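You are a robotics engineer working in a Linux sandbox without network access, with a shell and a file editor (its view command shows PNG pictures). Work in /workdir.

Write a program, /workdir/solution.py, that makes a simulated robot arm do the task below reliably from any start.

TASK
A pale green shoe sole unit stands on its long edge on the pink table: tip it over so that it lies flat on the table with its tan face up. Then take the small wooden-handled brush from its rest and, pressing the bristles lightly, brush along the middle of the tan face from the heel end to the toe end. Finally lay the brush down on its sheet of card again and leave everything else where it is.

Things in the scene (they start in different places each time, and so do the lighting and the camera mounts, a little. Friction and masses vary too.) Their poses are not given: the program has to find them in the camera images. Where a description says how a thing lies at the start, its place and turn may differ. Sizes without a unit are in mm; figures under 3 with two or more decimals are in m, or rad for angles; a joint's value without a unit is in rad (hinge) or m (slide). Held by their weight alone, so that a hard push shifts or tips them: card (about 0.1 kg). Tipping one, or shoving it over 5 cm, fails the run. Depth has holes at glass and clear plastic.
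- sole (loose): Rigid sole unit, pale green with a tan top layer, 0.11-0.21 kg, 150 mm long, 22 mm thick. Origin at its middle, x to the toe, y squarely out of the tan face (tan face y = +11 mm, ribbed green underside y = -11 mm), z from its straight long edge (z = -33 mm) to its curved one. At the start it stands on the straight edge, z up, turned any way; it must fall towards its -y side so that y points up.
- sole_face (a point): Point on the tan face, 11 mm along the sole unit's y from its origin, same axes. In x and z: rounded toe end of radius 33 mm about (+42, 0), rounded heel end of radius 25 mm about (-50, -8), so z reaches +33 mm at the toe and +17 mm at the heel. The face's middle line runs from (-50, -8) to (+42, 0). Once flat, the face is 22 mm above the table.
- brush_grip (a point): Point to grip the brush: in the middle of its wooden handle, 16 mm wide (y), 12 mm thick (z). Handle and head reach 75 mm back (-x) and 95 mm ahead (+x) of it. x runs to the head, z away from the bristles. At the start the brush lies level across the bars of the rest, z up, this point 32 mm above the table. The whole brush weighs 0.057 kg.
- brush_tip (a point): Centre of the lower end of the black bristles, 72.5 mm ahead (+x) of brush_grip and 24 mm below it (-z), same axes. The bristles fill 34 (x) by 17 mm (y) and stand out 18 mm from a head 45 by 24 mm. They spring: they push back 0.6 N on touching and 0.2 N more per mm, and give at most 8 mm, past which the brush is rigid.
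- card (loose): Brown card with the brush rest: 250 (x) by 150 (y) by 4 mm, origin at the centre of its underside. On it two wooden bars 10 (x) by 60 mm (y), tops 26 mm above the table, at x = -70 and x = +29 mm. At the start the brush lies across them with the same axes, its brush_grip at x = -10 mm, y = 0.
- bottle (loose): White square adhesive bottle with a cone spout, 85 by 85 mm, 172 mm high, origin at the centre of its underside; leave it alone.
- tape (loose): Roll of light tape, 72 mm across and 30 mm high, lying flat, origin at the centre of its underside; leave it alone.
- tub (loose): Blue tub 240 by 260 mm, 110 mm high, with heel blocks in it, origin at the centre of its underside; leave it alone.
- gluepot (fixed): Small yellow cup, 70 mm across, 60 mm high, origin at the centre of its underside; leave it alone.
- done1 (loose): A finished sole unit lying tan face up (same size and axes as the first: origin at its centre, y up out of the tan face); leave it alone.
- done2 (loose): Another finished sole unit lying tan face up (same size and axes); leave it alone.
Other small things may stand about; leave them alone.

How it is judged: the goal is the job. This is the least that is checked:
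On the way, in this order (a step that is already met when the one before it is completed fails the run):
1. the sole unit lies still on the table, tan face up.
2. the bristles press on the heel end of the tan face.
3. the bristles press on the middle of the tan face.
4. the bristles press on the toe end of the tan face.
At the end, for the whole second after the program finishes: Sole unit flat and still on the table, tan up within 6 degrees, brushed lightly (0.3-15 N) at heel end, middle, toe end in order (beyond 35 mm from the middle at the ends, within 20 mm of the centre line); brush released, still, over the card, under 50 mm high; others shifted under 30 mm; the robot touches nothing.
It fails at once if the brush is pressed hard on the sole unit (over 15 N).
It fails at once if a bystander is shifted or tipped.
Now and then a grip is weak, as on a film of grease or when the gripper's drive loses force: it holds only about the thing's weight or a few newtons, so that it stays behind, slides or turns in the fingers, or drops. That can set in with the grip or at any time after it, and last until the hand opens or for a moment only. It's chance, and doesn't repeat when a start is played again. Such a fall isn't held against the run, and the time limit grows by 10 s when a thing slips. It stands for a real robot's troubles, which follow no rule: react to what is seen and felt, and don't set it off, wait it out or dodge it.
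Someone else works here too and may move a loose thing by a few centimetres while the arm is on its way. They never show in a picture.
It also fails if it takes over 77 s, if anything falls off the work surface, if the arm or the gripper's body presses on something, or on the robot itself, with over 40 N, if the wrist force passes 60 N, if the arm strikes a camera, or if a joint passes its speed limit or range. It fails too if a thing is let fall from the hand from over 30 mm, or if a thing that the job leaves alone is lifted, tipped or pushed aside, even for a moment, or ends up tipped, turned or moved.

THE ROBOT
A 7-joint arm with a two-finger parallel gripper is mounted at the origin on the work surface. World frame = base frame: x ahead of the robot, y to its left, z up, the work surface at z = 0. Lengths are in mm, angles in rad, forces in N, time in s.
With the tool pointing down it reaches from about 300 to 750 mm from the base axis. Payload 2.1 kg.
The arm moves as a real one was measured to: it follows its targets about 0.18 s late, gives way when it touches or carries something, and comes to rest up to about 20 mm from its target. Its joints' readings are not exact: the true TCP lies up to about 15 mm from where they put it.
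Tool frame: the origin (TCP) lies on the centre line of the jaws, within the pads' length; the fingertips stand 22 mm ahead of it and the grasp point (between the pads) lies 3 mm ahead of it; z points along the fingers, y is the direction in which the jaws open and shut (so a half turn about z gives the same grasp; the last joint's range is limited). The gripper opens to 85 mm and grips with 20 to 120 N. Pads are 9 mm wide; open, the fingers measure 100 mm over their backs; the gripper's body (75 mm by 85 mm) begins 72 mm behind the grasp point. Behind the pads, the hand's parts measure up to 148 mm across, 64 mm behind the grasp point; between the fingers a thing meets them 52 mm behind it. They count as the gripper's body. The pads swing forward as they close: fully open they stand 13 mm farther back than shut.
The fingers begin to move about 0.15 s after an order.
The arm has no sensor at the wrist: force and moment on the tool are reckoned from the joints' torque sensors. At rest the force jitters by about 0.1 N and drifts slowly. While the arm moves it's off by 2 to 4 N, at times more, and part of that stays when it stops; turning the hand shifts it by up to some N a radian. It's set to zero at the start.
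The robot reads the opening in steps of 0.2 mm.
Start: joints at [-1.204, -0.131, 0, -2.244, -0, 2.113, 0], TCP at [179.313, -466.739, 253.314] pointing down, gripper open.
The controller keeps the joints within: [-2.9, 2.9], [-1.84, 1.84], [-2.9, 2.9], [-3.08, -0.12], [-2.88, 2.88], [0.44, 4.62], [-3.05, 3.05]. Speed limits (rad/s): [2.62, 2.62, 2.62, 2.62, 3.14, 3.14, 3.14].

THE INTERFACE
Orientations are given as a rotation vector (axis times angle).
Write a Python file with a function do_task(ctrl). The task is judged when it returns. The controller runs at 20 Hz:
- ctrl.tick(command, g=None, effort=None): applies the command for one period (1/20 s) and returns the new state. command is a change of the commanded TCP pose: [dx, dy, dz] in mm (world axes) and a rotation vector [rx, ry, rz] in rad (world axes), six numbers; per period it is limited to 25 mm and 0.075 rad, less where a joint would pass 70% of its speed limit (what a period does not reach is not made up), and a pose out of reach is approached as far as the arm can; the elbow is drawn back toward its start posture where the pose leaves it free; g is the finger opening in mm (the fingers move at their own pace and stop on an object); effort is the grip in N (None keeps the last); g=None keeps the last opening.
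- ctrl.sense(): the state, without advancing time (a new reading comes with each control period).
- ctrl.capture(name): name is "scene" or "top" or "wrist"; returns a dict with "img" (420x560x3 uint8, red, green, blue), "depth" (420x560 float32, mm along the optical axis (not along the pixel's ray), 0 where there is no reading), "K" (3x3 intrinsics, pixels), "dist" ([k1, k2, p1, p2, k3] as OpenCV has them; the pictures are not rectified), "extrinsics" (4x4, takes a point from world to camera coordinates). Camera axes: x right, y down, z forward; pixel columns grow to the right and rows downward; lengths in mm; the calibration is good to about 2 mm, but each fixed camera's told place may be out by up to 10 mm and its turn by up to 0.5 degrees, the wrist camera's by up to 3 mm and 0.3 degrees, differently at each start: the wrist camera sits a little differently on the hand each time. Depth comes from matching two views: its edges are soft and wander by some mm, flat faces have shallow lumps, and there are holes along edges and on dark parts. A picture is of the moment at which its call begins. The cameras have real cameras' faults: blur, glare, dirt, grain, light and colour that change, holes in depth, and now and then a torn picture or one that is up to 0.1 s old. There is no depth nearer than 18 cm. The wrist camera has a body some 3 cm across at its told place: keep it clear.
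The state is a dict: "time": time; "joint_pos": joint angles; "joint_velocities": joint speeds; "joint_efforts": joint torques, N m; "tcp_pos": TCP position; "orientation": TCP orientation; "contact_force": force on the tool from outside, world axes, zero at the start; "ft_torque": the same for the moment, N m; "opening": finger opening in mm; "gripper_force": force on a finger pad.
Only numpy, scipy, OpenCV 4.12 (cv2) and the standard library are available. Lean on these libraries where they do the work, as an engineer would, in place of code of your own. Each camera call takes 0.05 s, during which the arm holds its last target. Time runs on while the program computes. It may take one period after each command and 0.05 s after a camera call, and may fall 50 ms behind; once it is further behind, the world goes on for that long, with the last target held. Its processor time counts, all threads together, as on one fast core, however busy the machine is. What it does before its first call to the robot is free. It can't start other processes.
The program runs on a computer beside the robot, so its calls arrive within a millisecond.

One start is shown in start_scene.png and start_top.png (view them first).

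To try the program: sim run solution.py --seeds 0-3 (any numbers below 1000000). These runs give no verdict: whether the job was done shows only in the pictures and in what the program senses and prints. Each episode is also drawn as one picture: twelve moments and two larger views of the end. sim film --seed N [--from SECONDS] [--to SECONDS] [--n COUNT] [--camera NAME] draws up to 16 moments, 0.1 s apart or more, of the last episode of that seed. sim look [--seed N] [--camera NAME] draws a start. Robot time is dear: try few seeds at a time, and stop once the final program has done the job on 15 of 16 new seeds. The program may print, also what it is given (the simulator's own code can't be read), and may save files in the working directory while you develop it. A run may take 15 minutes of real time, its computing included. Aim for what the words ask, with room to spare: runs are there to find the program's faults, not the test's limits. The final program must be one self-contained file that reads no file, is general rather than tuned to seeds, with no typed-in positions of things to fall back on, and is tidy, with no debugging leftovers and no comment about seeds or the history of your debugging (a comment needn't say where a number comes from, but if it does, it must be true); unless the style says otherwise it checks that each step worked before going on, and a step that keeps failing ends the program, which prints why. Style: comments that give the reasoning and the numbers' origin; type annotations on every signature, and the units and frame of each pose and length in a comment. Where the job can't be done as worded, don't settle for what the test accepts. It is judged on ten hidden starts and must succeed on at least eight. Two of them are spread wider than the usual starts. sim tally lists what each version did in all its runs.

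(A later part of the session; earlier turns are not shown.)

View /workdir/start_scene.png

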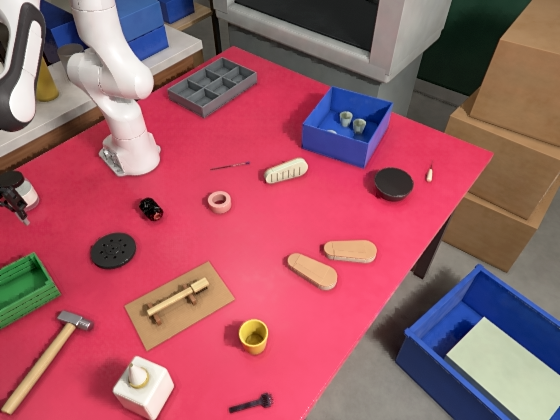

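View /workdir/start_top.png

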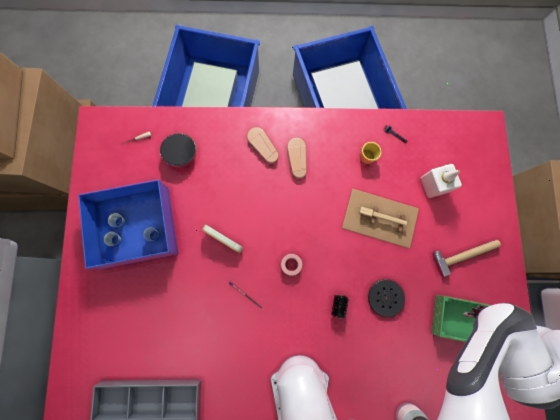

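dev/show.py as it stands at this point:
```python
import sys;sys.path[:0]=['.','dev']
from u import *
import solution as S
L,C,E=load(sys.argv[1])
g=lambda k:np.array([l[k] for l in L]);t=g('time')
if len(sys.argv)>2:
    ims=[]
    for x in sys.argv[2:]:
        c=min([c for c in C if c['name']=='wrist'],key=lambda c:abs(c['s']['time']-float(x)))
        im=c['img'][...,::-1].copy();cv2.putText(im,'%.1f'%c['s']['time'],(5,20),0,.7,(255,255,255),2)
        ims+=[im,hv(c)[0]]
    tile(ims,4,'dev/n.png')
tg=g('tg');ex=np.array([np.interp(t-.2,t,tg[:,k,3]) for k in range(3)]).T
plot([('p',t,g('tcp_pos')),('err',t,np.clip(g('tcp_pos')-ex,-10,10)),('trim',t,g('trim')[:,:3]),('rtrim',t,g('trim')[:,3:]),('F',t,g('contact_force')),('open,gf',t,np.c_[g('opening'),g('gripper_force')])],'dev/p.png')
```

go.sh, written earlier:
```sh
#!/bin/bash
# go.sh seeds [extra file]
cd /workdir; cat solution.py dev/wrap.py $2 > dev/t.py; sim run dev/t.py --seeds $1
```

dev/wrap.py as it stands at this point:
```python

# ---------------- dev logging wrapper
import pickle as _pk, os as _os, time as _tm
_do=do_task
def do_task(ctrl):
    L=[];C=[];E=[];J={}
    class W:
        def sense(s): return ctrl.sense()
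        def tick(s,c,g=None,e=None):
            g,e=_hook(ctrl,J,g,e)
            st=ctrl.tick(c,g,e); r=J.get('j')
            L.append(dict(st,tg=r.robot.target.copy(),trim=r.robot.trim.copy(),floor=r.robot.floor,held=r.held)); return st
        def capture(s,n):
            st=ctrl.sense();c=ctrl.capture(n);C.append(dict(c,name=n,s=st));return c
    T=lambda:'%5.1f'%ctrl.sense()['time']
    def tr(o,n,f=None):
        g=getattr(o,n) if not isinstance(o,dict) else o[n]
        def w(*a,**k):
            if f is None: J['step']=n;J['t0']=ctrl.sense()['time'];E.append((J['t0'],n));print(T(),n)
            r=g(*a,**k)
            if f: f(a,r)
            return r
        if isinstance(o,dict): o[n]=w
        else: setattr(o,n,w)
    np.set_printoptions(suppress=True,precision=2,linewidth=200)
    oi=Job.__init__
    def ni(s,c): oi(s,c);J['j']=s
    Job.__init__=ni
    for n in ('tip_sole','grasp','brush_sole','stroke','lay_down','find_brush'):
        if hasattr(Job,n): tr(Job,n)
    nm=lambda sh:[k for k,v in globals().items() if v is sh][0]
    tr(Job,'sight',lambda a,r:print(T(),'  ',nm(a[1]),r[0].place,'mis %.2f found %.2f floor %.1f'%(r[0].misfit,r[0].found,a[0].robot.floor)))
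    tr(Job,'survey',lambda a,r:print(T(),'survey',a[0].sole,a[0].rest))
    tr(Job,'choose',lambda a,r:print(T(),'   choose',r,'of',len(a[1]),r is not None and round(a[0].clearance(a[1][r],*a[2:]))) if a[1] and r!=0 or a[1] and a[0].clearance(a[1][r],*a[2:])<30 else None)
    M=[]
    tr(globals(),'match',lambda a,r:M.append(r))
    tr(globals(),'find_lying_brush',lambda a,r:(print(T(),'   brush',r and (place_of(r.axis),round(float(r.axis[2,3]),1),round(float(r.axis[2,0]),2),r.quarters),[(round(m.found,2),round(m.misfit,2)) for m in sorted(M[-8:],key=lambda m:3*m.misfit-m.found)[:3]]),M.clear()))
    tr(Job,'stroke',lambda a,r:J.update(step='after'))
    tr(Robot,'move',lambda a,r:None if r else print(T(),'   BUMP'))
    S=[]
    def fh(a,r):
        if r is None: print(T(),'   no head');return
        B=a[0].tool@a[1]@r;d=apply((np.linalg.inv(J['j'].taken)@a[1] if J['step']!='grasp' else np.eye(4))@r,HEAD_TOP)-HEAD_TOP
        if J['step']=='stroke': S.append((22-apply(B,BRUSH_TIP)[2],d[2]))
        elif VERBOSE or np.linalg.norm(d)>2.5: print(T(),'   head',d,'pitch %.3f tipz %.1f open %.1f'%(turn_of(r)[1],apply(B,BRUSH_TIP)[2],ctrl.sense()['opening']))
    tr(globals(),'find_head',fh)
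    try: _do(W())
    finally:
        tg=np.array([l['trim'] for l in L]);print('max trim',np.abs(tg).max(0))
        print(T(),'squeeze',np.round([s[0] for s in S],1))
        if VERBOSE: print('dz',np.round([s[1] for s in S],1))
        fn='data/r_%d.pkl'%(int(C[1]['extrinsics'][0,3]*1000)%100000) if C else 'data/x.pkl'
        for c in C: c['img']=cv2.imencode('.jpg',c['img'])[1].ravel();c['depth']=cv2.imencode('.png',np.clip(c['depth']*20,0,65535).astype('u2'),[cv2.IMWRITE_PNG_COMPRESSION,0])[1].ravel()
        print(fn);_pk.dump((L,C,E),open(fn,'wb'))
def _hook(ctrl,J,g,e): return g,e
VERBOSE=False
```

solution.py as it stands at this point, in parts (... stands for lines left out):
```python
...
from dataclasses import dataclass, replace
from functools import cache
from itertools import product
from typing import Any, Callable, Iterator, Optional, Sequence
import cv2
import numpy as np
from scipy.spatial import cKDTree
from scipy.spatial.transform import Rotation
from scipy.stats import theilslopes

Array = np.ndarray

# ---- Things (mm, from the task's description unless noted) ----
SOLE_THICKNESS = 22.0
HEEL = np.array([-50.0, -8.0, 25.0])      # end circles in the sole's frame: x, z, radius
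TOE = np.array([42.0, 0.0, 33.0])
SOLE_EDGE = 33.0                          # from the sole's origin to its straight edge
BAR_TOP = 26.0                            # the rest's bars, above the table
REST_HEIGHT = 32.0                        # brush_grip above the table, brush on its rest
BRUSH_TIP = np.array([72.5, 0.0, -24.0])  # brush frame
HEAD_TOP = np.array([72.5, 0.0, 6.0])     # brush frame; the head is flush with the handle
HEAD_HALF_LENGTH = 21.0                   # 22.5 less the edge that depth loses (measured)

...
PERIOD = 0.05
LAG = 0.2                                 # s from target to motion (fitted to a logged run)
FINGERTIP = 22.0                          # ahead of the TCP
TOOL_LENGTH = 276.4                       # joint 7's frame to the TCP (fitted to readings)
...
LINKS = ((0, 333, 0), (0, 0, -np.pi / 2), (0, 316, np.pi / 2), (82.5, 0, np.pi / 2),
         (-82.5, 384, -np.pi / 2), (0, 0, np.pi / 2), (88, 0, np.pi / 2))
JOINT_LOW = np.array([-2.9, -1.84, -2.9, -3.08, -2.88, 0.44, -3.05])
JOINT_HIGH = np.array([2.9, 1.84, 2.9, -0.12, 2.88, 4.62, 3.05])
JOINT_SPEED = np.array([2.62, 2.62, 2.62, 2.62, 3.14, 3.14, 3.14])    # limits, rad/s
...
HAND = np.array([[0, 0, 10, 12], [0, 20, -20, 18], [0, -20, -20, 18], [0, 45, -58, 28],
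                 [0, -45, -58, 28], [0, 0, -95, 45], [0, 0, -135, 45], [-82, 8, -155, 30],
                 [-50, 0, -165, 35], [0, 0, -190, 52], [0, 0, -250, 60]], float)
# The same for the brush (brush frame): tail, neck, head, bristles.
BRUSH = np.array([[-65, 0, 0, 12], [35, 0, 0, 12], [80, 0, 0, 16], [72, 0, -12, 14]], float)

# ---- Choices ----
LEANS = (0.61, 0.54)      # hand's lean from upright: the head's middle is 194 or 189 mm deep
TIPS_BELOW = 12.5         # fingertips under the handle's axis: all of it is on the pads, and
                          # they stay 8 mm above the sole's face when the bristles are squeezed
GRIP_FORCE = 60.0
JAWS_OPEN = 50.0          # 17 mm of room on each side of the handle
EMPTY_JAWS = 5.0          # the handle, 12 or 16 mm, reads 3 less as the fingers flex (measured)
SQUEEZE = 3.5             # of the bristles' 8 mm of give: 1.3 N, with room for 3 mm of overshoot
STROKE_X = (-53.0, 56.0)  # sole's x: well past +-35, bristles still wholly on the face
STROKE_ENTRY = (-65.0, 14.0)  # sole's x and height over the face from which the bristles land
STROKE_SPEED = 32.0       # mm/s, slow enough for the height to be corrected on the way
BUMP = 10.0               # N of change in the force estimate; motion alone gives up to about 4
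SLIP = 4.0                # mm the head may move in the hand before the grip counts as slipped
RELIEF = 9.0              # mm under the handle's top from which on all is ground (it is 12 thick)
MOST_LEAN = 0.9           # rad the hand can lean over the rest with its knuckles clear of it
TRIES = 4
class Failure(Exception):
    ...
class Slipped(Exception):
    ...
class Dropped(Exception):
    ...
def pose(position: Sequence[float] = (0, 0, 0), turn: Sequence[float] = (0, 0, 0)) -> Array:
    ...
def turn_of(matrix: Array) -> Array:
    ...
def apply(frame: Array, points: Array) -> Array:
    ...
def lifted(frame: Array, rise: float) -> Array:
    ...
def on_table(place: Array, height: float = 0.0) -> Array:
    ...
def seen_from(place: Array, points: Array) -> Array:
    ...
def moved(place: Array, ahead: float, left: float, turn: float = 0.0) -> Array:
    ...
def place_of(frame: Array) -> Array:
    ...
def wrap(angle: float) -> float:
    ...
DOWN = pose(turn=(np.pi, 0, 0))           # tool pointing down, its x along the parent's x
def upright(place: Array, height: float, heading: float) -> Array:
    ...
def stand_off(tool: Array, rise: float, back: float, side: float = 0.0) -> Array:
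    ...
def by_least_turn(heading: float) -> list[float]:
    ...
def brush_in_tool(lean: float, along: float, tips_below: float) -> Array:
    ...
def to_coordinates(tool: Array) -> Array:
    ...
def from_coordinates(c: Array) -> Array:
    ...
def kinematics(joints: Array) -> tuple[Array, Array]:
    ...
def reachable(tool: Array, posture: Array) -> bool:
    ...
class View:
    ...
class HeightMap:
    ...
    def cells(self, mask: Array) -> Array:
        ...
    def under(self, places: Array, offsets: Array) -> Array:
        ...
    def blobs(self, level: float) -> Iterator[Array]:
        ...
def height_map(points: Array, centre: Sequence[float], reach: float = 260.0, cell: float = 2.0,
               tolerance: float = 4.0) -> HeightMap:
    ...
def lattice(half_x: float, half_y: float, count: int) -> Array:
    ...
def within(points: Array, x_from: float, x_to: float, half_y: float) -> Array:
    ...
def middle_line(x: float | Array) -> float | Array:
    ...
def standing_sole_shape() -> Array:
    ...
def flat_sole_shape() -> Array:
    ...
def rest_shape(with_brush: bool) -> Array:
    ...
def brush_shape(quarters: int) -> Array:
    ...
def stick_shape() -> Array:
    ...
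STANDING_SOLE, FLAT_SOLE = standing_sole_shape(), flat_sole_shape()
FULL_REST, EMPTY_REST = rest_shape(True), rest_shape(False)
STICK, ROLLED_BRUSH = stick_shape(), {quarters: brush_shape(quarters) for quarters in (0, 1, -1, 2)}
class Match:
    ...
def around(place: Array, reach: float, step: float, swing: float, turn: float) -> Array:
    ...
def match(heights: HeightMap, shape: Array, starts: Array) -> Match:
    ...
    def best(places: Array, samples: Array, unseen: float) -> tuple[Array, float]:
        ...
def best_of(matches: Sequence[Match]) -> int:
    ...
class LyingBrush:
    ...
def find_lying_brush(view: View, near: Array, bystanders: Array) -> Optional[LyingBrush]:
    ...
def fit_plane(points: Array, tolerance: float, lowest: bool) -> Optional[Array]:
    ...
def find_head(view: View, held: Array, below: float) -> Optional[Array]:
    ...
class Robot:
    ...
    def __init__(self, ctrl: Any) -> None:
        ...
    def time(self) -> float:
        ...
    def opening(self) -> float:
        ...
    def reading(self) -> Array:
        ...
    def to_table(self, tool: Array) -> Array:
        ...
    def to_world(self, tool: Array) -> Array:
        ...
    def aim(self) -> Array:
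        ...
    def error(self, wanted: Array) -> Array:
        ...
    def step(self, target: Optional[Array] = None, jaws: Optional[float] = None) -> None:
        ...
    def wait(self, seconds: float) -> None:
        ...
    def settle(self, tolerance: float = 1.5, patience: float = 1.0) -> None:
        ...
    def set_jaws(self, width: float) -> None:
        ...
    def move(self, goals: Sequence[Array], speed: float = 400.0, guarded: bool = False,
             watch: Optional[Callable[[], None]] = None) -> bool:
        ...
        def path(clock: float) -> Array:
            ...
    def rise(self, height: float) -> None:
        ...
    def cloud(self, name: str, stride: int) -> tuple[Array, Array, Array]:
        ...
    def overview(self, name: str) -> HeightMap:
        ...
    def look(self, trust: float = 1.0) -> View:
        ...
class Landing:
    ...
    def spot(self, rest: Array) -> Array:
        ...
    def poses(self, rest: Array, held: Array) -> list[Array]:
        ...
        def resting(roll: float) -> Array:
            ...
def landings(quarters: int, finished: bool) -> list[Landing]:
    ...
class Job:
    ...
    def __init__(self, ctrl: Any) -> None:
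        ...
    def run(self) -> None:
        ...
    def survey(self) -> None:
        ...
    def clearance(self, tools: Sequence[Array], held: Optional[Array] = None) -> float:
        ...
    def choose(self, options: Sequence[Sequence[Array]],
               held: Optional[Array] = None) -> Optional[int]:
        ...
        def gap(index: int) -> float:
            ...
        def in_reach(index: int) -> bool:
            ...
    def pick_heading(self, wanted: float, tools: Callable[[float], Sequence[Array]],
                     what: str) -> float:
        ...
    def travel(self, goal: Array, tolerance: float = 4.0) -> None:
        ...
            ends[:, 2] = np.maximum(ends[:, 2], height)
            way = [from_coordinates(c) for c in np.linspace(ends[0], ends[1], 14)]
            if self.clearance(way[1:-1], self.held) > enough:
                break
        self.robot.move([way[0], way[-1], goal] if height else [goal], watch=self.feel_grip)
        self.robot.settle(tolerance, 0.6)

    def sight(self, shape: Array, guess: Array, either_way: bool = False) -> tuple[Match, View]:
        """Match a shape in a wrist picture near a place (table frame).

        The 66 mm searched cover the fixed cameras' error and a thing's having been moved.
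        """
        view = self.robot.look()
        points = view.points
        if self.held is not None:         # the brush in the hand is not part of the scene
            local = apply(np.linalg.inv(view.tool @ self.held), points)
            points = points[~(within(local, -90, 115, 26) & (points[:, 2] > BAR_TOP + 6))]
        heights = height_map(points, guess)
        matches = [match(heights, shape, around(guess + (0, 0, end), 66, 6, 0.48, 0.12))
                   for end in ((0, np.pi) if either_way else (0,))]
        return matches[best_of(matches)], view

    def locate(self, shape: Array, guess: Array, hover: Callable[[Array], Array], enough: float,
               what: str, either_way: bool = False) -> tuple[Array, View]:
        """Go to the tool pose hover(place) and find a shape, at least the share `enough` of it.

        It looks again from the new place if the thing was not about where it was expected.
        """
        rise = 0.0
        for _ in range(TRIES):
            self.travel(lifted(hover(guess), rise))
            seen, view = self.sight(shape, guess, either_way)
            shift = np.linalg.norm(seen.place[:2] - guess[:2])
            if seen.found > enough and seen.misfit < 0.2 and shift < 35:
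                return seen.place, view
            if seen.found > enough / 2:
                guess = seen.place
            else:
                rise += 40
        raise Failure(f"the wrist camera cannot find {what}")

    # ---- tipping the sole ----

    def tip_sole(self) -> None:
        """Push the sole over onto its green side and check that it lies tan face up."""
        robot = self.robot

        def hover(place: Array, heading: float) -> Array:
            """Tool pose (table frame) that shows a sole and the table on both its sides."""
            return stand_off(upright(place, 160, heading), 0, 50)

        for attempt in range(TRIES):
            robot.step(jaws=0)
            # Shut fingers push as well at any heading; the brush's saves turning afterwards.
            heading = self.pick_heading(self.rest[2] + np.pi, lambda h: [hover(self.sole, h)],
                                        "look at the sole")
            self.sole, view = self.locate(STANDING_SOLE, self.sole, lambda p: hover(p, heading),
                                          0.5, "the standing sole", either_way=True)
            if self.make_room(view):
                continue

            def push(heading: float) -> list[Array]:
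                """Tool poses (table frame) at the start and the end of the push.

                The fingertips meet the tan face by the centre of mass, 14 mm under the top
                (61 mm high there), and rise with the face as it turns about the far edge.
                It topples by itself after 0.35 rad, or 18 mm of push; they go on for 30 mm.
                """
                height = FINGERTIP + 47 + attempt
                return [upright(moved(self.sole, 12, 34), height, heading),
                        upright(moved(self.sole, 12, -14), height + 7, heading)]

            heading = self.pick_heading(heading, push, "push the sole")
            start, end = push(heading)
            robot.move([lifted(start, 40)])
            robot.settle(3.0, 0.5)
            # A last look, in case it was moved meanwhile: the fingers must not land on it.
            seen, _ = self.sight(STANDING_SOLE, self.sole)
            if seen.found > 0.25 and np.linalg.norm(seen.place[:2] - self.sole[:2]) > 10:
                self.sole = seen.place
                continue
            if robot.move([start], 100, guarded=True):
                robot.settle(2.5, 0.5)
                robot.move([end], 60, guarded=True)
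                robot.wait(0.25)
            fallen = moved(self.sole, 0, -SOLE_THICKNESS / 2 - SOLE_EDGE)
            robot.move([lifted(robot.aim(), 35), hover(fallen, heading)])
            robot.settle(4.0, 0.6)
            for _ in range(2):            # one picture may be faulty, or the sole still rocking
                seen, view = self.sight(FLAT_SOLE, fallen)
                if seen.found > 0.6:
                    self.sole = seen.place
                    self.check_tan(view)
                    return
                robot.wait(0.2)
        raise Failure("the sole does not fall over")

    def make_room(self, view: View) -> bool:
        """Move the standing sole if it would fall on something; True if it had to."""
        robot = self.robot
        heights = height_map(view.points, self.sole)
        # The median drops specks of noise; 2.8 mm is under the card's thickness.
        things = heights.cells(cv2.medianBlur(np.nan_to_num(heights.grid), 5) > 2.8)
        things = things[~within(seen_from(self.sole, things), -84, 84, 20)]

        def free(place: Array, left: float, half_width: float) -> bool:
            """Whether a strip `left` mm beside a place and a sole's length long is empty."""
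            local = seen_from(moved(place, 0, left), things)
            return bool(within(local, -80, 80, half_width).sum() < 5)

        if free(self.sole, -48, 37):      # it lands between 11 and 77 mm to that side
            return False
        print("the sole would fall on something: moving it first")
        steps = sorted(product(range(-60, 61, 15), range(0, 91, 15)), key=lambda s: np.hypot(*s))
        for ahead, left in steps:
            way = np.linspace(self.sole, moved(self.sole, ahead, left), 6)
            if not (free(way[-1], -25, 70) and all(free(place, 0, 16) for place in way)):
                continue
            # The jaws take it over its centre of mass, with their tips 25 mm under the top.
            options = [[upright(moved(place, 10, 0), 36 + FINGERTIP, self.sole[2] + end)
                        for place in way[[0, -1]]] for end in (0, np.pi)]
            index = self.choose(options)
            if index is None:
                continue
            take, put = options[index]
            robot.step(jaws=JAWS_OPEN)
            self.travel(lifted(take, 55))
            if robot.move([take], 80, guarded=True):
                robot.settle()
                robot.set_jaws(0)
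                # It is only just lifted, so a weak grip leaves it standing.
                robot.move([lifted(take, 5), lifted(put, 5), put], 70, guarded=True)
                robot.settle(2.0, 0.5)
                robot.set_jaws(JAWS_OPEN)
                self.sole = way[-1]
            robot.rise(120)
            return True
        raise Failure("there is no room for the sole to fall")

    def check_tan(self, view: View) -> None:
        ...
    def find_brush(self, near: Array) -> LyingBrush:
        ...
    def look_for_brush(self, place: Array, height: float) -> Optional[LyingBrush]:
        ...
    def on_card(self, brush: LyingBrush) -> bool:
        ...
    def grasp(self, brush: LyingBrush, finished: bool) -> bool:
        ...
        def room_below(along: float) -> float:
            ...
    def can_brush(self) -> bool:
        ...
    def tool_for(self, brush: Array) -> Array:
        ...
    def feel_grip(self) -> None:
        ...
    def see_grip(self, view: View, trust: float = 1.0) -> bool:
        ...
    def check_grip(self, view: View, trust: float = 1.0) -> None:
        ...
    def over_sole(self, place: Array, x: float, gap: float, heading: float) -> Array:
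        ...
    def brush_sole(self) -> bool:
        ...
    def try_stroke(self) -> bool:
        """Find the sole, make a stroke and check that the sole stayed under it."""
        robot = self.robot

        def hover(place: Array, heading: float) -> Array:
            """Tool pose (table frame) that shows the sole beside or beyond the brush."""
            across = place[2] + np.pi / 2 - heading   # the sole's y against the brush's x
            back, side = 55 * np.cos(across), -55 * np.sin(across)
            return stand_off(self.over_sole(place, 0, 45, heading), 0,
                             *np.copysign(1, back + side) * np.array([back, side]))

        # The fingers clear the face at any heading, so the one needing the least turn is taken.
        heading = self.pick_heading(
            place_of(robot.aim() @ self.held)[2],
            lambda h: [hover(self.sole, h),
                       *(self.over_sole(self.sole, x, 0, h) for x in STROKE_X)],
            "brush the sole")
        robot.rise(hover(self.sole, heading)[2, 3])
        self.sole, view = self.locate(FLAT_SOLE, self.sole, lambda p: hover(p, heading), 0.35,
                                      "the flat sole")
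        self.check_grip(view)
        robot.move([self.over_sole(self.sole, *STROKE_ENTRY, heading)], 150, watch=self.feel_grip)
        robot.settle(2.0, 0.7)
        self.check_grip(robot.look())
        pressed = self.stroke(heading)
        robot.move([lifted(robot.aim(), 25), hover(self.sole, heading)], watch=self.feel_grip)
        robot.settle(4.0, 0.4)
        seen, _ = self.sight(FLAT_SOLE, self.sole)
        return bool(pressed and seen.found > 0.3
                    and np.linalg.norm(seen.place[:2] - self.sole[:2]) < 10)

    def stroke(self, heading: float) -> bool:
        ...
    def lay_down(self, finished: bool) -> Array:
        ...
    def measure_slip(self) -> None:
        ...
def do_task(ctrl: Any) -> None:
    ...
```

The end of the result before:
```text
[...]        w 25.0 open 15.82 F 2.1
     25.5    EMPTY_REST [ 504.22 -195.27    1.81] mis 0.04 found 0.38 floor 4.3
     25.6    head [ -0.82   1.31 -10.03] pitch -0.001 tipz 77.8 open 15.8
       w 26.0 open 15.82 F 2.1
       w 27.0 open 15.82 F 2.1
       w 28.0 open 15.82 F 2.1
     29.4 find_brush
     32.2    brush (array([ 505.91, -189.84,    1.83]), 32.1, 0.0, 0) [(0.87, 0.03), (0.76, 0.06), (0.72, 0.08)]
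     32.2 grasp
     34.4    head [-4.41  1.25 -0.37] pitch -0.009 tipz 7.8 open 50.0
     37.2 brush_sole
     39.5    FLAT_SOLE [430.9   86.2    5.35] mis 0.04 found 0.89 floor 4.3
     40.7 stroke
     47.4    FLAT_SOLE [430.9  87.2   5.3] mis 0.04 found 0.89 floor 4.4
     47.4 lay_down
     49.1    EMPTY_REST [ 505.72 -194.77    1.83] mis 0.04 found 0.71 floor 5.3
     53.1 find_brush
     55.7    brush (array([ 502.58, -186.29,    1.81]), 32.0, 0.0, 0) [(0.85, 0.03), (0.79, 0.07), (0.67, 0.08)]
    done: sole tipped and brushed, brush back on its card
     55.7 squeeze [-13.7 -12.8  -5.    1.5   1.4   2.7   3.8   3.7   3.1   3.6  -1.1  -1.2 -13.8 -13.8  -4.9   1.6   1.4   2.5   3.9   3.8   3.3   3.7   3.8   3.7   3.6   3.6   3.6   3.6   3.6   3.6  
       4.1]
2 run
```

```bash
cd /workdir; rm -f data/r_*; sim run solution.py --seeds 100-107
```

```bash
cd /workdir; sim run solution.py --seeds 108-115
```

```text
seed 100: ran (40.45 s, 0.95 s of it while the program computed)
  peaks (forces smoothed over 0.04 s; joint_speed as a share of its limit): {'wrist_N': 3.23, 'joint_speed': 0.33}
  printed:
    done: sole tipped and brushed, brush back on its card
seed 101: ran (44.46 s, 1.26 s of it while the program computed)
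  peaks (forces smoothed over 0.04 s; joint_speed as a share of its limit): {'wrist_N': 5.68, 'joint_speed': 0.39}
  printed:
    the brush has moved as it was lifted: letting go for a new grip
    done: sole tipped and brushed, brush back on its card
seed 102: ran (37.6 s, 0.9 s of it while the program computed)
  peaks (forces smoothed over 0.04 s; joint_speed as a share of its limit): {'wrist_N': 3.83, 'joint_speed': 0.33}; upsets: ['sole was moved 26 mm at 3.1 s']
  printed:
    done: sole tipped and brushed, brush back on its card
seed 103: ran (40.49 s, 1.29 s of it while the program computed)
  peaks (forces smoothed over 0.04 s; joint_speed as a share of its limit): {'wrist_N': 4.41, 'joint_speed': 0.41}; upsets: ['sole was moved 18 mm at 1.9 s']
  printed:
    the sole would fall on something: moving it first
    the sole would fall on something: moving it first
    stopped: the sole does not fall over
seed 104: ran (89.36 s, 1.66 s of it while the program computed)
  peaks (forces smoothed over 0.04 s; joint_speed as a share of its limit): {'wrist_N': 5.44, 'joint_speed': 0.36}
  printed:
    the brush has moved in the fingers: putting it back for a new grip
    the brush has moved as it was lifted: letting go for a new grip
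    the sole moved or the stroke was uneven: brushing again
    the sole moved or the stroke was uneven: brushing again
    the sole moved or the stroke was uneven: brushing again
    the sole moved or the stroke was uneven: brushing again
    stopped: no stroke pressed on heel, middle and toe
seed 105: ran (45.18 s, 1.28 s of it while the program computed)
  peaks (forces smoothed over 0.04 s; joint_speed as a share of its limit): {'wrist_N': 3.5, 'joint_speed': 0.34}; upsets: ['sole was moved 29 mm at 3.2 s']
  printed:
    done: sole tipped and brushed, brush back on its card
seed 106: ran (37.37 s, 1.02 s of it while the program computed)
  peaks (forces smoothed over 0.04 s; joint_speed as a share of its limit): {'wrist_N': 3.22, 'joint_speed': 0.5}
  printed:
    done: sole tipped and brushed, brush back on its card
seed 107: ran (49.11 s, 1.26 s of it while the program computed)
  peaks (forces smoothed over 0.04 s; joint_speed as a share of its limit): {'wrist_N': 4.67, 'joint_speed': 0.35}
  printed:
    the brush has moved as it was lifted: letting go for a new grip
    done: sole tipped and brushed, brush back on its card
seed 100 drawn, picture: /workdir/pics/film_45_100.png
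seed 101 drawn, picture: /workdir/pics/film_45_101.png
seed 102 drawn, picture: /workdir/pics/film_45_102.png
seed 103 drawn, picture: /workdir/pics/film_45_103.png
seed 104 drawn, picture: /workdir/pics/film_45_104.png
seed 105 drawn, picture: /workdir/pics/film_45_105.png
seed 106 drawn, picture: /workdir/pics/film_45_106.png
seed 107 drawn, picture: /workdir/pics/film_45_107.png
8 run
```

```text
seed 108: ran (53.51 s, 1.31 s of it while the program computed)
  peaks (forces smoothed over 0.04 s; joint_speed as a share of its limit): {'wrist_N': 4.71, 'joint_speed': 0.33}; upsets: ['sole was moved 27 mm at 2.7 s']
  printed:
    the sole would fall on something: moving it first
    the brush has moved as it was lifted: letting go for a new grip
    done: sole tipped and brushed, brush back on its card
seed 109: ran (36.4 s, 1.0 s of it while the program computed)
  peaks (forces smoothed over 0.04 s; joint_speed as a share of its limit): {'wrist_N': 2.33, 'joint_speed': 0.38}
  printed:
    done: sole tipped and brushed, brush back on its card
seed 110: ran (36.53 s, 1.03 s of it while the program computed)
  peaks (forces smoothed over 0.04 s; joint_speed as a share of its limit): {'wrist_N': 3.08, 'joint_speed': 0.34}
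  printed:
    done: sole tipped and brushed, brush back on its card
seed 111: ran (72.49 s, 1.74 s of it while the program computed)
  peaks (forces smoothed over 0.04 s; joint_speed as a share of its limit): {'wrist_N': 4.08, 'joint_speed': 0.42}
  printed:
    the sole would fall on something: moving it first
    the sole moved or the stroke was uneven: brushing again
    the sole moved or the stroke was uneven: brushing again
    done: sole tipped and brushed, brush back on its card
seed 112: ran (41.06 s, 1.01 s of it while the program computed)
  peaks (forces smoothed over 0.04 s; joint_speed as a share of its limit): {'wrist_N': 3.94, 'joint_speed': 0.39}
  printed:
    done: sole tipped and brushed, brush back on its card
seed 113: ran (37.09 s, 0.94 s of it while the program computed)
  peaks (forces smoothed over 0.04 s; joint_speed as a share of its limit): {'wrist_N': 1.94, 'joint_speed': 0.39}
  printed:
    done: sole tipped and brushed, brush back on its card
seed 114: ran (42.22 s, 1.12 s of it while the program computed)
  peaks (forces smoothed over 0.04 s; joint_speed as a share of its limit): {'wrist_N': 3.43, 'joint_speed': 0.4}
  printed:
    the sole would fall on something: moving it first
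    the sole would fall on something: moving it first
    stopped: the sole does not fall over
seed 115: ran (47.09 s, 1.34 s of it while the program computed)
  peaks (forces smoothed over 0.04 s; joint_speed as a share of its limit): {'wrist_N': 5.09, 'joint_speed': 0.38}
  printed:
    the brush has moved as it was lifted: letting go for a new grip
    done: sole tipped and brushed, brush back on its card
seed 108 drawn, picture: /workdir/pics/film_53_108.png
seed 109 drawn, picture: /workdir/pics/film_53_109.png
seed 110 drawn, picture: /workdir/pics/film_53_110.png
seed 111 drawn, picture: /workdir/pics/film_53_111.png
seed 112 drawn, picture: /workdir/pics/film_53_112.png
seed 113 drawn, picture: /workdir/pics/film_53_113.png
seed 114 drawn, picture: /workdir/pics/film_53_114.png
seed 115 drawn, picture: /workdir/pics/film_53_115.png
8 run
```

```bash
cd /workdir; cp pics/film_45_104.png dev/f104.png; python3 - <<'E'
w=open('dev/wrap.py').read()
w=w.replace("tr(Job,'stroke',lambda a,r:J.update(step='after'))","tr(Job,'stroke',lambda a,r:(J.update(step='after'),print(T(),'   pressed',r)))")
open('dev/wrap.py','w').write(w)
E
dev/go.sh 103,104,111,114 | cut -c1-220
```

View /workdir/dev/f104.png

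```text
seed 103: ran (39.26 s, 1.46 s of it while the program computed)
  peaks (forces smoothed over 0.04 s; joint_speed as a share of its limit): {'wrist_N': 3.41, 'joint_speed': 0.48}; upsets: ['sole was moved 18 mm at 1.8 s']
  printed:
      0.5 survey [ 614.58 -267.47    1.9 ] [613.55 134.57   1.69]
      0.5 tip_sole
      3.6    STANDING_SOLE [ 619.58 -311.97    1.93] mis 0.07 found 0.63 floor 10.0
      4.8    STANDING_SOLE [ 617.58 -311.47    1.91] mis 0.04 found 0.81 floor 10.7
      6.0    STANDING_SOLE [ 619.58 -309.97    1.91] mis 0.04 found 0.77 floor 9.7
     10.3    FLAT_SOLE [ 644.06 -305.81    1.74] mis 0.34 found 0.01 floor 11.0
     10.6    FLAT_SOLE [ 645.56 -300.31    1.68] mis 0.34 found 0.01 floor 11.1
     12.1    STANDING_SOLE [ 643.58 -306.97    1.63] mis 0.06 found 0.86 floor 10.6
     13.4    STANDING_SOLE [ 647.58 -305.97    1.62] mis 0.07 found 0.66 floor 10.0
     17.8    FLAT_SOLE [ 674.51 -314.57    1.48] mis 0.33 found 0.00 floor 11.5
     18.1    FLAT_SOLE [ 666.01 -328.57    1.48] mis 0.34 found 0.00 floor 11.5
     19.6    STANDING_SOLE [ 672.58 -308.47    1.39] mis 0.08 found 0.85 floor 10.9
    the sole would fall on something: moving it first
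     31.9    STANDING_SOLE [ 630.3  -346.68    1.38] mis 0.03 found 0.82 floor 11.4
     33.0    STANDING_SOLE [ 634.3  -345.18    1.42] mis 0.06 found 0.54 floor 10.3
     37.3    FLAT_SOLE [ 661.51 -363.      1.22] mis 0.31 found 0.00 floor 11.7
     37.6    FLAT_SOLE [ 657.01 -353.      1.25] mis 0.31 found 0.00 floor 11.6
    stopped: the sole does not fall over
    max trim [ 7.68  7.92 11.2   0.02  0.02  0.07]
     37.8 squeeze []
    data/r_89973.pkl
seed 104: ran (38.83 s, 1.32 s of it while the program computed)
  peaks (forces smoothed over 0.04 s; joint_speed as a share of its limit): {'wrist_N': 3.64, 'joint_speed': 0.36}
  printed:
      0.5 survey [636.87 213.99   3.94] [ 470.96 -118.52    1.5 ]
      0.5 tip_sole
      4.9    STANDING_SOLE [654.37 207.49   3.97] mis 0.07 found 0.83 floor 10.1
      6.1    STANDING_SOLE [655.87 207.49   3.97] mis 0.05 found 0.82 floor 10.8
      9.9    FLAT_SOLE [622.84 239.62   3.92] mis 0.03 found 0.92 floor 10.7
      9.9 find_brush
     12.2    brush (array([ 483.36, -129.5 ,    1.54]), 32.2, -0.0, 0) [(0.85, 0.03), (0.77, 0.09), (0.77, 0.09)]
     12.2 grasp
     14.4    head [-5.34  1.21 -0.12] pitch -0.011 tipz 7.9 open 50.0
     17.2 brush_sole
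     20.0    FLAT_SOLE [628.34 242.12   3.9 ] mis 0.04 found 0.59 floor 7.0
     21.8 stroke
     27.2    pressed True
     28.6    FLAT_SOLE [633.84 247.12   3.87] mis 0.04 found 0.56 floor 7.1
     28.6 lay_down
     31.2    EMPTY_REST [ 479.86 -133.5     1.53] mis 0.04 found 0.46 floor 4.7
     35.1 find_brush
     37.3    brush (array([ 478.27, -125.95,    1.53]), 32.1, 0.0, 0) [(0.85, 0.03), (0.74, 0.06), (0.69, 0.08)]
    done: sole tipped and brushed, brush back on its card
    max trim [11.29  4.81 10.18  0.03  0.04  0.02]
     37.3 squeeze [-11.3 -12.1  -5.5  -0.1   1.2   3.1   3.8   4.2   3.5   3.3   3.2   3.2   3.1   3.1   3.1   3.1   3.    3.    3.    2.9   2.9   2.6]
    data/r_66108.pkl
seed 111: ran (55.21 s, 1.71 s of it while the program computed)
  peaks (forces smoothed over 0.04 s; joint_speed as a share of its limit): {'wrist_N': 4.13, 'joint_speed': 0.41}
  printed:
      0.5 survey [570.65  40.73   1.05] [ 477.32 -301.47    1.93]
      0.5 tip_sole
      4.2    STANDING_SOLE [579.15  48.23   1.03] mis 0.06 found 0.84 floor 10.0
      5.4    STANDING_SOLE [583.15  51.73   1.07] mis 0.06 found 0.39 floor 9.6
      9.6    FLAT_SOLE [695.44 -54.32   0.73] mis 0.26 found 0.44 floor 11.0
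      9.9    FLAT_SOLE [697.44 -51.82   0.73] mis 0.25 found 0.46 floor 11.0
     11.3    STANDING_SOLE [606.15  34.23   0.76] mis 0.07 found 0.81 floor 10.6
    the sole would fall on something: moving it first
     21.6    STANDING_SOLE [578.93  55.42   0.79] mis 0.07 found 0.81 floor 10.8
     22.9    STANDING_SOLE [582.93  57.42   0.83] mis 0.06 found 0.32 floor 10.0
     27.0    FLAT_SOLE [609.61  16.38   0.73] mis 0.03 found 0.93 floor 11.0
     27.0 find_brush
     29.5    brush (array([ 483.54, -296.04,    1.95]), 32.1, -0.0, 0) [(0.87, 0.03), (0.79, 0.06), (0.75, 0.09)]
     29.5 grasp
     31.8    head [-2.78  0.84 -0.25] pitch -0.011 tipz 7.8 open 50.0
     34.6 brush_sole
     34.6    choose 5 of 24 41
     36.9    FLAT_SOLE [622.61  24.38   0.73] mis 0.04 found 0.77 floor 7.1
     38.2 stroke
     43.6    pressed True
     45.1    FLAT_SOLE [620.11  21.88   0.71] mis 0.04 found 0.61 floor 7.4
     45.1 lay_down
     47.2    EMPTY_REST [ 481.04 -297.54    1.96] mis 0.04 found 0.56 floor 6.5
     51.1 find_brush
     53.6    brush (array([ 480.04, -289.67,    1.97]), 32.0, -0.0, 0) [(0.86, 0.03), (0.76, 0.07), (0.69, 0.08)]
    done: sole tipped and brushed, brush back on its card
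    max trim [12.05  5.12 10.46  0.03  0.03  0.07]
     53.6 squeeze [-14.9 -14.   -7.6   0.3   1.2   2.2   3.4   3.    3.4   3.5   3.3   3.3   3.2   3.3   3.7   3.7   3.9   3.9   3.9   4.    4.    4.3]
    data/r_71744.pkl
seed 114: ran (57.98 s, 1.68 s of it while the program computed)
  peaks (forces smoothed over 0.04 s; joint_speed as a share of its limit): {'wrist_N': 5.76, 'joint_speed': 0.4}
  printed:
      0.5 survey [ 650.48 -202.09    1.3 ] [638.67 113.55   1.57]
      0.5 tip_sole
      3.9    STANDING_SOLE [ 665.98 -201.09    1.31] mis 0.04 found 0.81 floor 8.9
    the sole would fall on something: moving it first
     15.3    STANDING_SOLE [ 646.97 -195.28    1.31] mis 0.03 found 0.79 floor 9.6
     16.6    STANDING_SOLE [ 649.97 -192.78    1.33] mis 0.07 found 0.61 floor 8.6
     20.9    FLAT_SOLE [ 698.53 -214.97    1.23] mis 0.04 found 0.92 floor 9.9
     20.9 find_brush
     23.1    brush (array([656.5 , 122.08,   1.61]), 31.9, 0.0, 0) [(0.85, 0.03), (0.77, 0.06), (0.76, 0.08)]
     23.1 grasp
     25.0    head [-4.37 -0.92 -0.08] pitch -0.012 tipz 7.9 open 50.0
     28.0    head [-0.38  0.22 -6.56] pitch 0.081 tipz 23.4 open 12.9
     28.1    head [-0.61  0.41 -6.52] pitch 0.082 tipz 26.2 open 12.9
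    the brush has moved as it was lifted: letting go for a new grip
     29.8 find_brush
     32.0    brush (array([654.17, 119.58,   1.64]), 32.0, 0.0, 0) [(0.84, 0.02), (0.77, 0.05), (0.73, 0.08)]
     32.0 grasp
     33.6    head [-2.92 -0.52 -0.19] pitch -0.009 tipz 7.8 open 50.0
     36.3 brush_sole
     36.4    choose 5 of 24 22
     39.2    FLAT_SOLE [ 696.03 -215.97    1.22] mis 0.03 found 0.87 floor 6.1
     40.9 stroke
     46.3    pressed True
     47.6    FLAT_SOLE [ 695.03 -214.97    1.23] mis 0.03 found 0.89 floor 5.9
     47.6 lay_down
     49.8    EMPTY_REST [656.   118.58   1.6 ] mis 0.04 found 0.56 floor 4.7
     53.8 find_brush
     56.4    brush (array([652.43, 125.58,   1.61]), 31.8, 0.0, 0) [(0.84, 0.03), (0.76, 0.06), (0.74, 0.08)]
    done: sole tipped and brushed, brush back on its card
    max trim [ 9.19  7.09 11.12  0.02  0.04  0.07]
     56.4 squeeze [-13.2 -13.3  -9.   -0.5   0.5   1.1   2.3   2.7   3.2   3.7   4.7   5.4   4.7   4.4   4.5   4.2   4.1   4.1   4.    4.    4.    4. ]
    data/r_63932.pkl
seed 103 drawn, picture: /workdir/pics/film_57_103.png
seed 104 drawn, picture: /workdir/pics/film_57_104.png
seed 111 drawn, picture: /workdir/pics/film_57_111.png
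seed 114 drawn, picture: /workdir/pics/film_57_114.png
4 run
```

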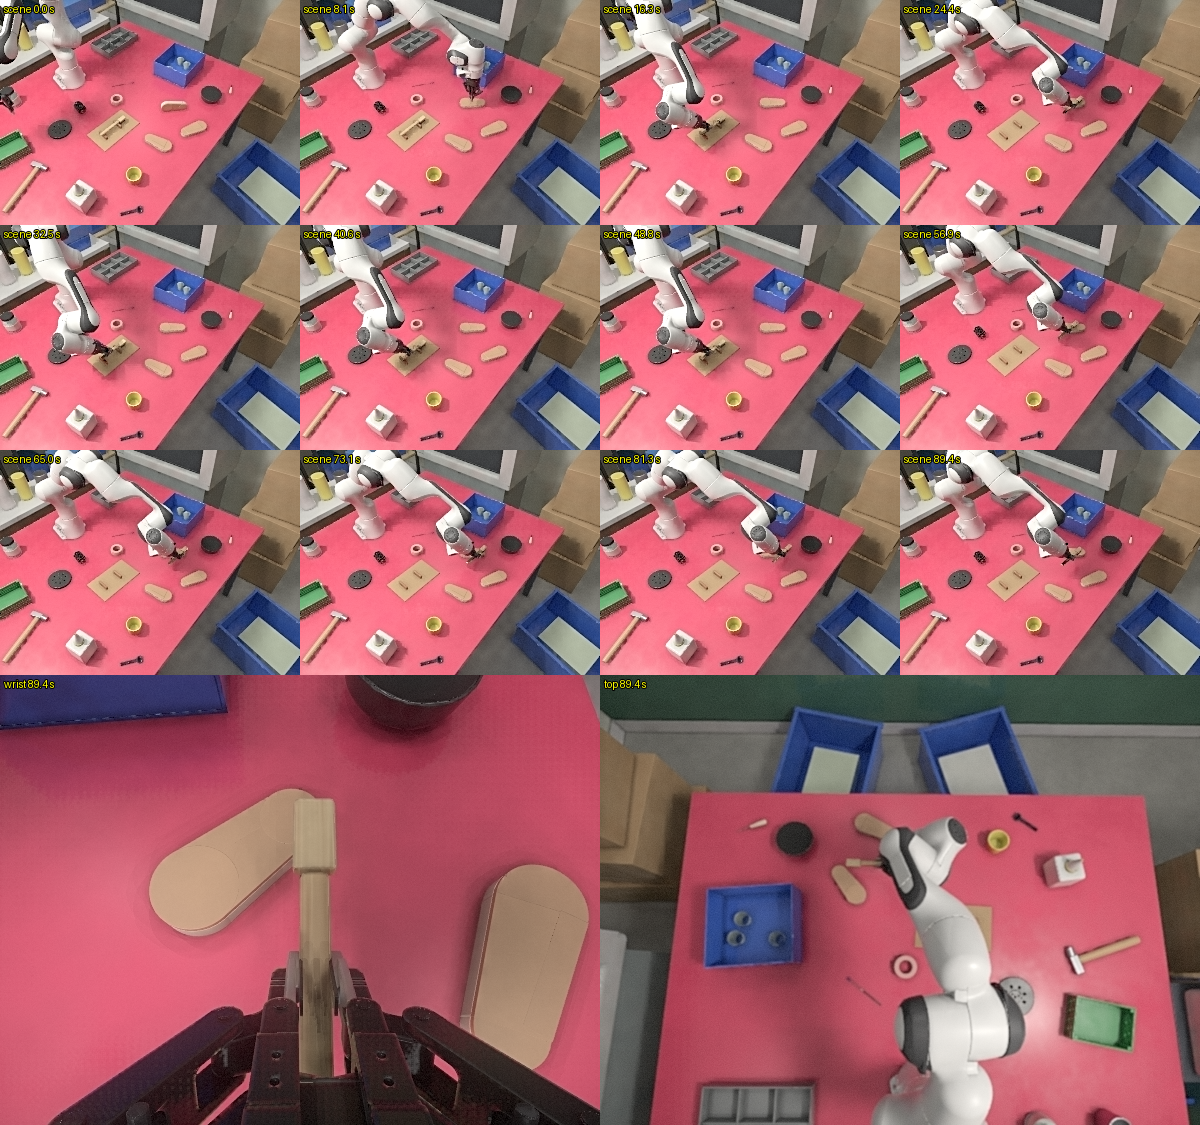

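```bash
cd /workdir; python3 dev/show.py data/r_63932.pkl 3.8 15.2; python3 - <<'E'
s=open('solution.py').read()
def rep(a,b):
    global s
    assert s.count(a)==1,(s.count(a),a)
    s=s.replace(a,b)
a=s.index("    def tip_sole(");b=s.index("    def make_room(")
s=s[:a]+'''    def tip_sole(self) -> None:
        """Push the sole over onto its green side and check that it lies tan face up."""
        robot = self.robot

        def hover(place: Array, heading: float) -> Array:
            """Tool pose (table frame) that shows a sole and the table on both its sides."""
            return stand_off(upright(place, 160, heading), 0, 50)

        def push(heading: float) -> list[Array]:
            """Tool poses (table frame) of the push."""
            return [upright(moved(self.sole, SOLE_BALANCE, y), FINGERTIP + height, heading)
                    for y, height in PUSH]

        # Shut fingers push as well at any heading; the brush's saves turning afterwards.
        heading = self.rest[2] + np.pi
        for _ in range(TRIES + 2):
            robot.step(jaws=0)
            heading = self.pick_heading(heading, lambda h: [hover(self.sole, h)], "see the sole")
            self.sole, view = self.locate(STANDING_SOLE, self.sole, lambda p: hover(p, heading),
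                                          0.5, "the standing sole")
            if self.make_room(view):
                heading = place_of(robot.aim())[2]
                continue
            heading = self.pick_heading(heading, push, "push the sole")
            start, *way = push(heading)
            robot.move([lifted(start, 45)])
            robot.settle(3.0, 0.5)
            # A last look, in case it was moved meanwhile: the fingers must not land on it.
            seen, _ = self.sight(STANDING_SOLE, self.sole)
            if seen.found > 0.45 and np.linalg.norm(seen.place[:2] - self.sole[:2]) > 10:
                self.sole = seen.place
                continue
            if robot.move([start], 100, guarded=True):
                robot.settle(2.5, 0.5)
                robot.move(way, 70, guarded=True)
                robot.wait(0.25)
            fallen = moved(self.sole, 0, -SOLE_THICKNESS / 2 - SOLE_EDGE)
            robot.move([lifted(robot.aim(), 35), hover(fallen, heading)])
            robot.settle(4.0, 0.6)
            for _ in range(2):            # one picture may be faulty, or the sole still rocking
                seen, view = self.sight(FLAT_SOLE, fallen)
                if seen.found > 0.6:
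                    self.sole = seen.place
                    self.check_tan(view)
                    return
                robot.wait(0.2)
            print("the sole has not fallen: pushing again")
        raise Failure("the sole does not fall over")

'''+s[b:]
rep("SOLE_EDGE = 33.0  ","SOLE_BALANCE = 3.0                        # x of the outline's centroid, taken as the centre of mass\nSOLE_EDGE = 33.0  ")
rep("LEANS = (0.61, 0.54) ",'''# The fingertips' way (the sole's y, height) when tipping. They meet the tan face near y = 17,
# 45 up; the sole is 59 high there and topples by itself once they pass y = -3. As it starts to
# turn about its far edge, that spot rises 0.5 mm per mm. The tips rise faster, so that their
# friction helps: it then tips, rather than slides, at a table friction down to about 0.2.
PUSH = ((33.0, 39.0), (24.0, 40.0), (0.0, 56.0), (-14.0, 56.0))
LEANS = (0.61, 0.54) ''')
rep('''    def sight(self, shape: Array, guess: Array, either_way: bool = False) -> tuple[Match, View]:
        """Match a shape in a wrist picture near a place (table frame).

        The 66 mm searched cover the fixed cameras' error and a thing's having been moved.
        """
''','''    def sight(self, shape: Array, guess: Array) -> tuple[Match, View]:
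        """Match a shape in a wrist picture near a place (table frame)."""
''')
rep('''        matches = [match(heights, shape, around(guess + (0, 0, end), 66, 6, 0.48, 0.12))
                   for end in ((0, np.pi) if either_way else (0,))]
''','''        # 66 mm cover the fixed cameras' error and a thing's having been moved. The flat sole's
        # search stops short of where a finished one could lie, and the standing one's toe is
        # tried at both ends, since pushing from the wrong side cannot be undone.
        reach = 36 if shape is FLAT_SOLE else 66
        matches = [match(heights, shape, around(guess + (0, 0, end), reach, 6, 0.48, 0.12))
                   for end in ((0, np.pi) if shape is STANDING_SOLE else (0,))]
''')
rep('''               what: str, either_way: bool = False) -> tuple''','''               what: str) -> tuple''')
rep("self.sight(shape, guess, either_way)","self.sight(shape, guess)")
rep('''            options = [[upright(moved(place, 10, 0), 36 + FINGERTIP, self.sole[2] + end)
                        for place in way[[0, -1]]] for end in (0, np.pi)]
''','''            options = [[upright(moved(place, SOLE_BALANCE, 0), 34 + FINGERTIP, self.sole[2] + end)
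                        for place in way[[0, -1]]] for end in (0, np.pi)]
            now = to_coordinates(robot.aim())[5]
            options.sort(key=lambda tools: abs(to_coordinates(tools[0])[5] - now))
''')
a=s.index('''            """Tool pose (table frame) that shows the sole beside or beyond''');b=s.index("        # The fingers clear the face at any")
s=s[:a]+'''            """Tool pose (table frame) that shows all of the sole, however it is turned."""
            return stand_off(self.over_sole(place, 0, 45, heading), 0, 30, 95)

'''+s[b:]
rep("lambda p: hover(p, heading), 0.35,","lambda p: hover(p, heading), 0.5,")
rep('''        return bool(pressed and seen.found > 0.3
                    and np.linalg.norm(seen.place[:2] - self.sole[:2]) < 10)
''','''        stayed = seen.found > 0.4 and np.linalg.norm(seen.place[:2] - self.sole[:2]) < 10
        if seen.found > 0.4:
            self.sole = seen.place
        return bool(pressed and stayed)
''')
open('solution.py','w').write(s)
import numpy as np,cv2
m=np.zeros((800,1600),'u1')
for x,z,r in np.linspace([-50,-8,25],[42,0,33],200): cv2.circle(m,(int(800+10*x),int(400+10*z)),int(10*r),1,-1)
print((np.nonzero(m)[1].mean()-800)/10,(np.nonzero(m)[0].mean()-400)/10)
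E
dev/go.sh 103,104,111,114 | grep -vE "find_brush|tip_sole| grasp$|survey|picture|max trim| stroke$|lay_down|brush_sole" | cut -c1-200
```

View /workdir/dev/n.png

```text
3.237364487974742 -3.367759112881424
seed 103: ran (44.21 s, 1.26 s of it while the program computed)
  peaks (forces smoothed over 0.04 s; joint_speed as a share of its limit): {'wrist_N': 4.79, 'joint_speed': 0.48}; upsets: ['sole was moved 18 mm at 1.8 s']
  printed:
      3.6    STANDING_SOLE [ 618.58 -311.47    1.9 ] mis 0.07 found 0.62 floor 10.0
      4.7    STANDING_SOLE [ 617.58 -310.97    1.93] mis 0.04 found 0.82 floor 10.7
      5.9    STANDING_SOLE [ 619.58 -309.97    1.93] mis 0.04 found 0.81 floor 9.8
     10.0    FLAT_SOLE [ 656.84 -300.19    1.94] mis 0.04 found 0.93 floor 11.0
     12.6    brush (array([623.54, 113.66,   1.72]), 32.1, -0.0, 0) [(0.85, 0.03), (0.79, 0.06), (0.71, 0.09)]
     14.5    head [-5.5   0.22 -0.11] pitch -0.008 tipz 7.9 open 50.0
     17.6    choose 19 of 24 29
     22.9    FLAT_SOLE [ 661.84 -290.69    1.94] mis 0.03 found 0.95 floor 9.4
     30.4    pressed True
     31.9    FLAT_SOLE [ 663.34 -290.19    1.95] mis 0.03 found 0.96 floor 9.7
     36.9    EMPTY_REST [624.04 109.66   1.72] mis 0.04 found 0.49 floor 5.4
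     42.7    brush (array([623.85, 111.39,   1.74]), 32.2, -0.0, 0) [(0.86, 0.03), (0.78, 0.06), (0.69, 0.07)]
    done: sole tipped and brushed, brush back on its card
     42.7 squeeze [-13.9 -11.9  -4.    1.1   0.1   1.8   1.8   2.3   5.1   5.9   4.5   4.6   4.6   4.3   3.7   3.5   3.3   3.4   3.4   3.4   3.3   2.9]
    data/r_89973.pkl
seed 104: ran (37.95 s, 1.1 s of it while the program computed)
  peaks (forces smoothed over 0.04 s; joint_speed as a share of its limit): {'wrist_N': 3.7, 'joint_speed': 0.36}
  printed:
      4.9    STANDING_SOLE [653.87 207.99   3.98] mis 0.07 found 0.83 floor 10.1
      6.1    STANDING_SOLE [655.37 206.99   3.99] mis 0.05 found 0.83 floor 10.9
      9.7    FLAT_SOLE [625.19 235.46   4.  ] mis 0.04 found 0.92 floor 10.6
     11.9    brush (array([ 483.71, -125.51,    1.53]), 32.1, -0.01, 0) [(0.84, 0.03), (0.79, 0.06), (0.8, 0.07)]
     14.2    head [-9.3   1.92  0.24] pitch -0.005 tipz 7.9 open 50.0
     19.4    FLAT_SOLE [622.19 232.46   3.99] mis 0.04 found 0.94 floor 6.1
     27.2    pressed True
     28.2    FLAT_SOLE [624.19 232.46   3.98] mis 0.04 found 0.94 floor 6.1
     30.3    EMPTY_REST [ 481.21 -132.51    1.53] mis 0.04 found 0.38 floor 4.7
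     36.4    brush (array([ 480.21, -125.01,    1.53]), 32.0, 0.0, 0) [(0.83, 0.02), (0.76, 0.05), (0.67, 0.07)]
    done: sole tipped and brushed, brush back on its card
     36.4 squeeze [-9.5 -9.9 -5.9 -0.1  0.2  1.9  2.9  3.6  4.5  3.2  3.6  3.4  3.3  3.4  3.1  3.1  3.1  3.1  3.1  3.1  3.3  3. ]
    data/r_66108.pkl
seed 111: ran (37.83 s, 1.13 s of it while the program computed)
  peaks (forces smoothed over 0.04 s; joint_speed as a share of its limit): {'wrist_N': 3.85, 'joint_speed': 0.45}
  printed:
      4.2    STANDING_SOLE [579.15  48.23   1.03] mis 0.06 found 0.83 floor 10.0
      5.5    STANDING_SOLE [582.15  51.73   1.05] mis 0.07 found 0.48 floor 9.6
      9.4    FLAT_SOLE [614.44  23.68   1.05] mis 0.04 found 0.93 floor 11.0
     11.8    brush (array([ 482.9 , -294.1 ,    1.96]), 32.0, 0.0, 0) [(0.86, 0.03), (0.76, 0.06), (0.75, 0.09)]
     14.1    head [-5.51  0.99 -0.3 ] pitch -0.008 tipz 7.7 open 50.0
     16.8    choose 3 of 24 32
     19.2    FLAT_SOLE [610.94  22.18   1.03] mis 0.03 found 0.92 floor 6.0
     26.1    pressed True
     27.7    FLAT_SOLE [610.44  20.68   1.04] mis 0.04 found 0.93 floor 6.1
     29.7    EMPTY_REST [ 481.4  -297.6     1.97] mis 0.04 found 0.40 floor 6.4
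     36.3    brush (array([ 480.17, -289.61,    1.97]), 32.1, -0.0, 0) [(0.84, 0.03), (0.77, 0.06), (0.72, 0.09)]
    done: sole tipped and brushed, brush back on its card
     36.3 squeeze [-12.1 -12.7 -11.1  -2.9   1.3   1.3   2.5   3.    3.    3.4   3.6   3.6   3.7   3.7   3.7   3.7   3.7   3.6   3.6   3.6   3.5   3.7]
    data/r_71744.pkl
seed 114: ran (43.94 s, 1.24 s of it while the program computed)
  peaks (forces smoothed over 0.04 s; joint_speed as a share of its limit): {'wrist_N': 4.08, 'joint_speed': 0.33}
  printed:
      3.9    STANDING_SOLE [ 665.98 -200.59    1.31] mis 0.04 found 0.81 floor 8.9
    the sole would fall on something: moving it first
     10.1    STANDING_SOLE [ 645.99 -194.71    1.3 ] mis 0.04 found 0.74 floor 9.2
     11.5    STANDING_SOLE [ 648.99 -193.21    1.3 ] mis 0.06 found 0.74 floor 8.4
     15.5    FLAT_SOLE [ 685.37 -208.03    1.32] mis 0.04 found 0.94 floor 9.6
     17.7    brush (array([656.26, 123.56,   1.6 ]), 32.0, 0.0, 0) [(0.87, 0.02), (0.78, 0.06), (0.76, 0.08)]
     19.6    head [-5.88 -0.58 -0.22] pitch -0.009 tipz 7.9 open 50.0
     22.7    choose 3 of 24 31
     25.4    FLAT_SOLE [ 682.87 -208.03    1.3 ] mis 0.04 found 0.94 floor 5.0
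     32.7    pressed True
     34.0    FLAT_SOLE [ 683.87 -207.03    1.31] mis 0.04 found 0.95 floor 4.8
     36.4    EMPTY_REST [656.26 118.06   1.61] mis 0.04 found 0.54 floor 4.8
     42.4    brush (array([652.43, 126.57,   1.63]), 32.0, -0.0, 0) [(0.83, 0.03), (0.77, 0.06), (0.75, 0.07)]
    done: sole tipped and brushed, brush back on its card
     42.4 squeeze [-12.2 -11.6  -6.   -1.4   0.1   1.    2.1   2.7   3.9   4.4   3.6   4.    4.1   4.    4.1   4.1   4.1   4.1   4.2   4.3   4.1   3.9]
    data/r_63932.pkl
4 run
```

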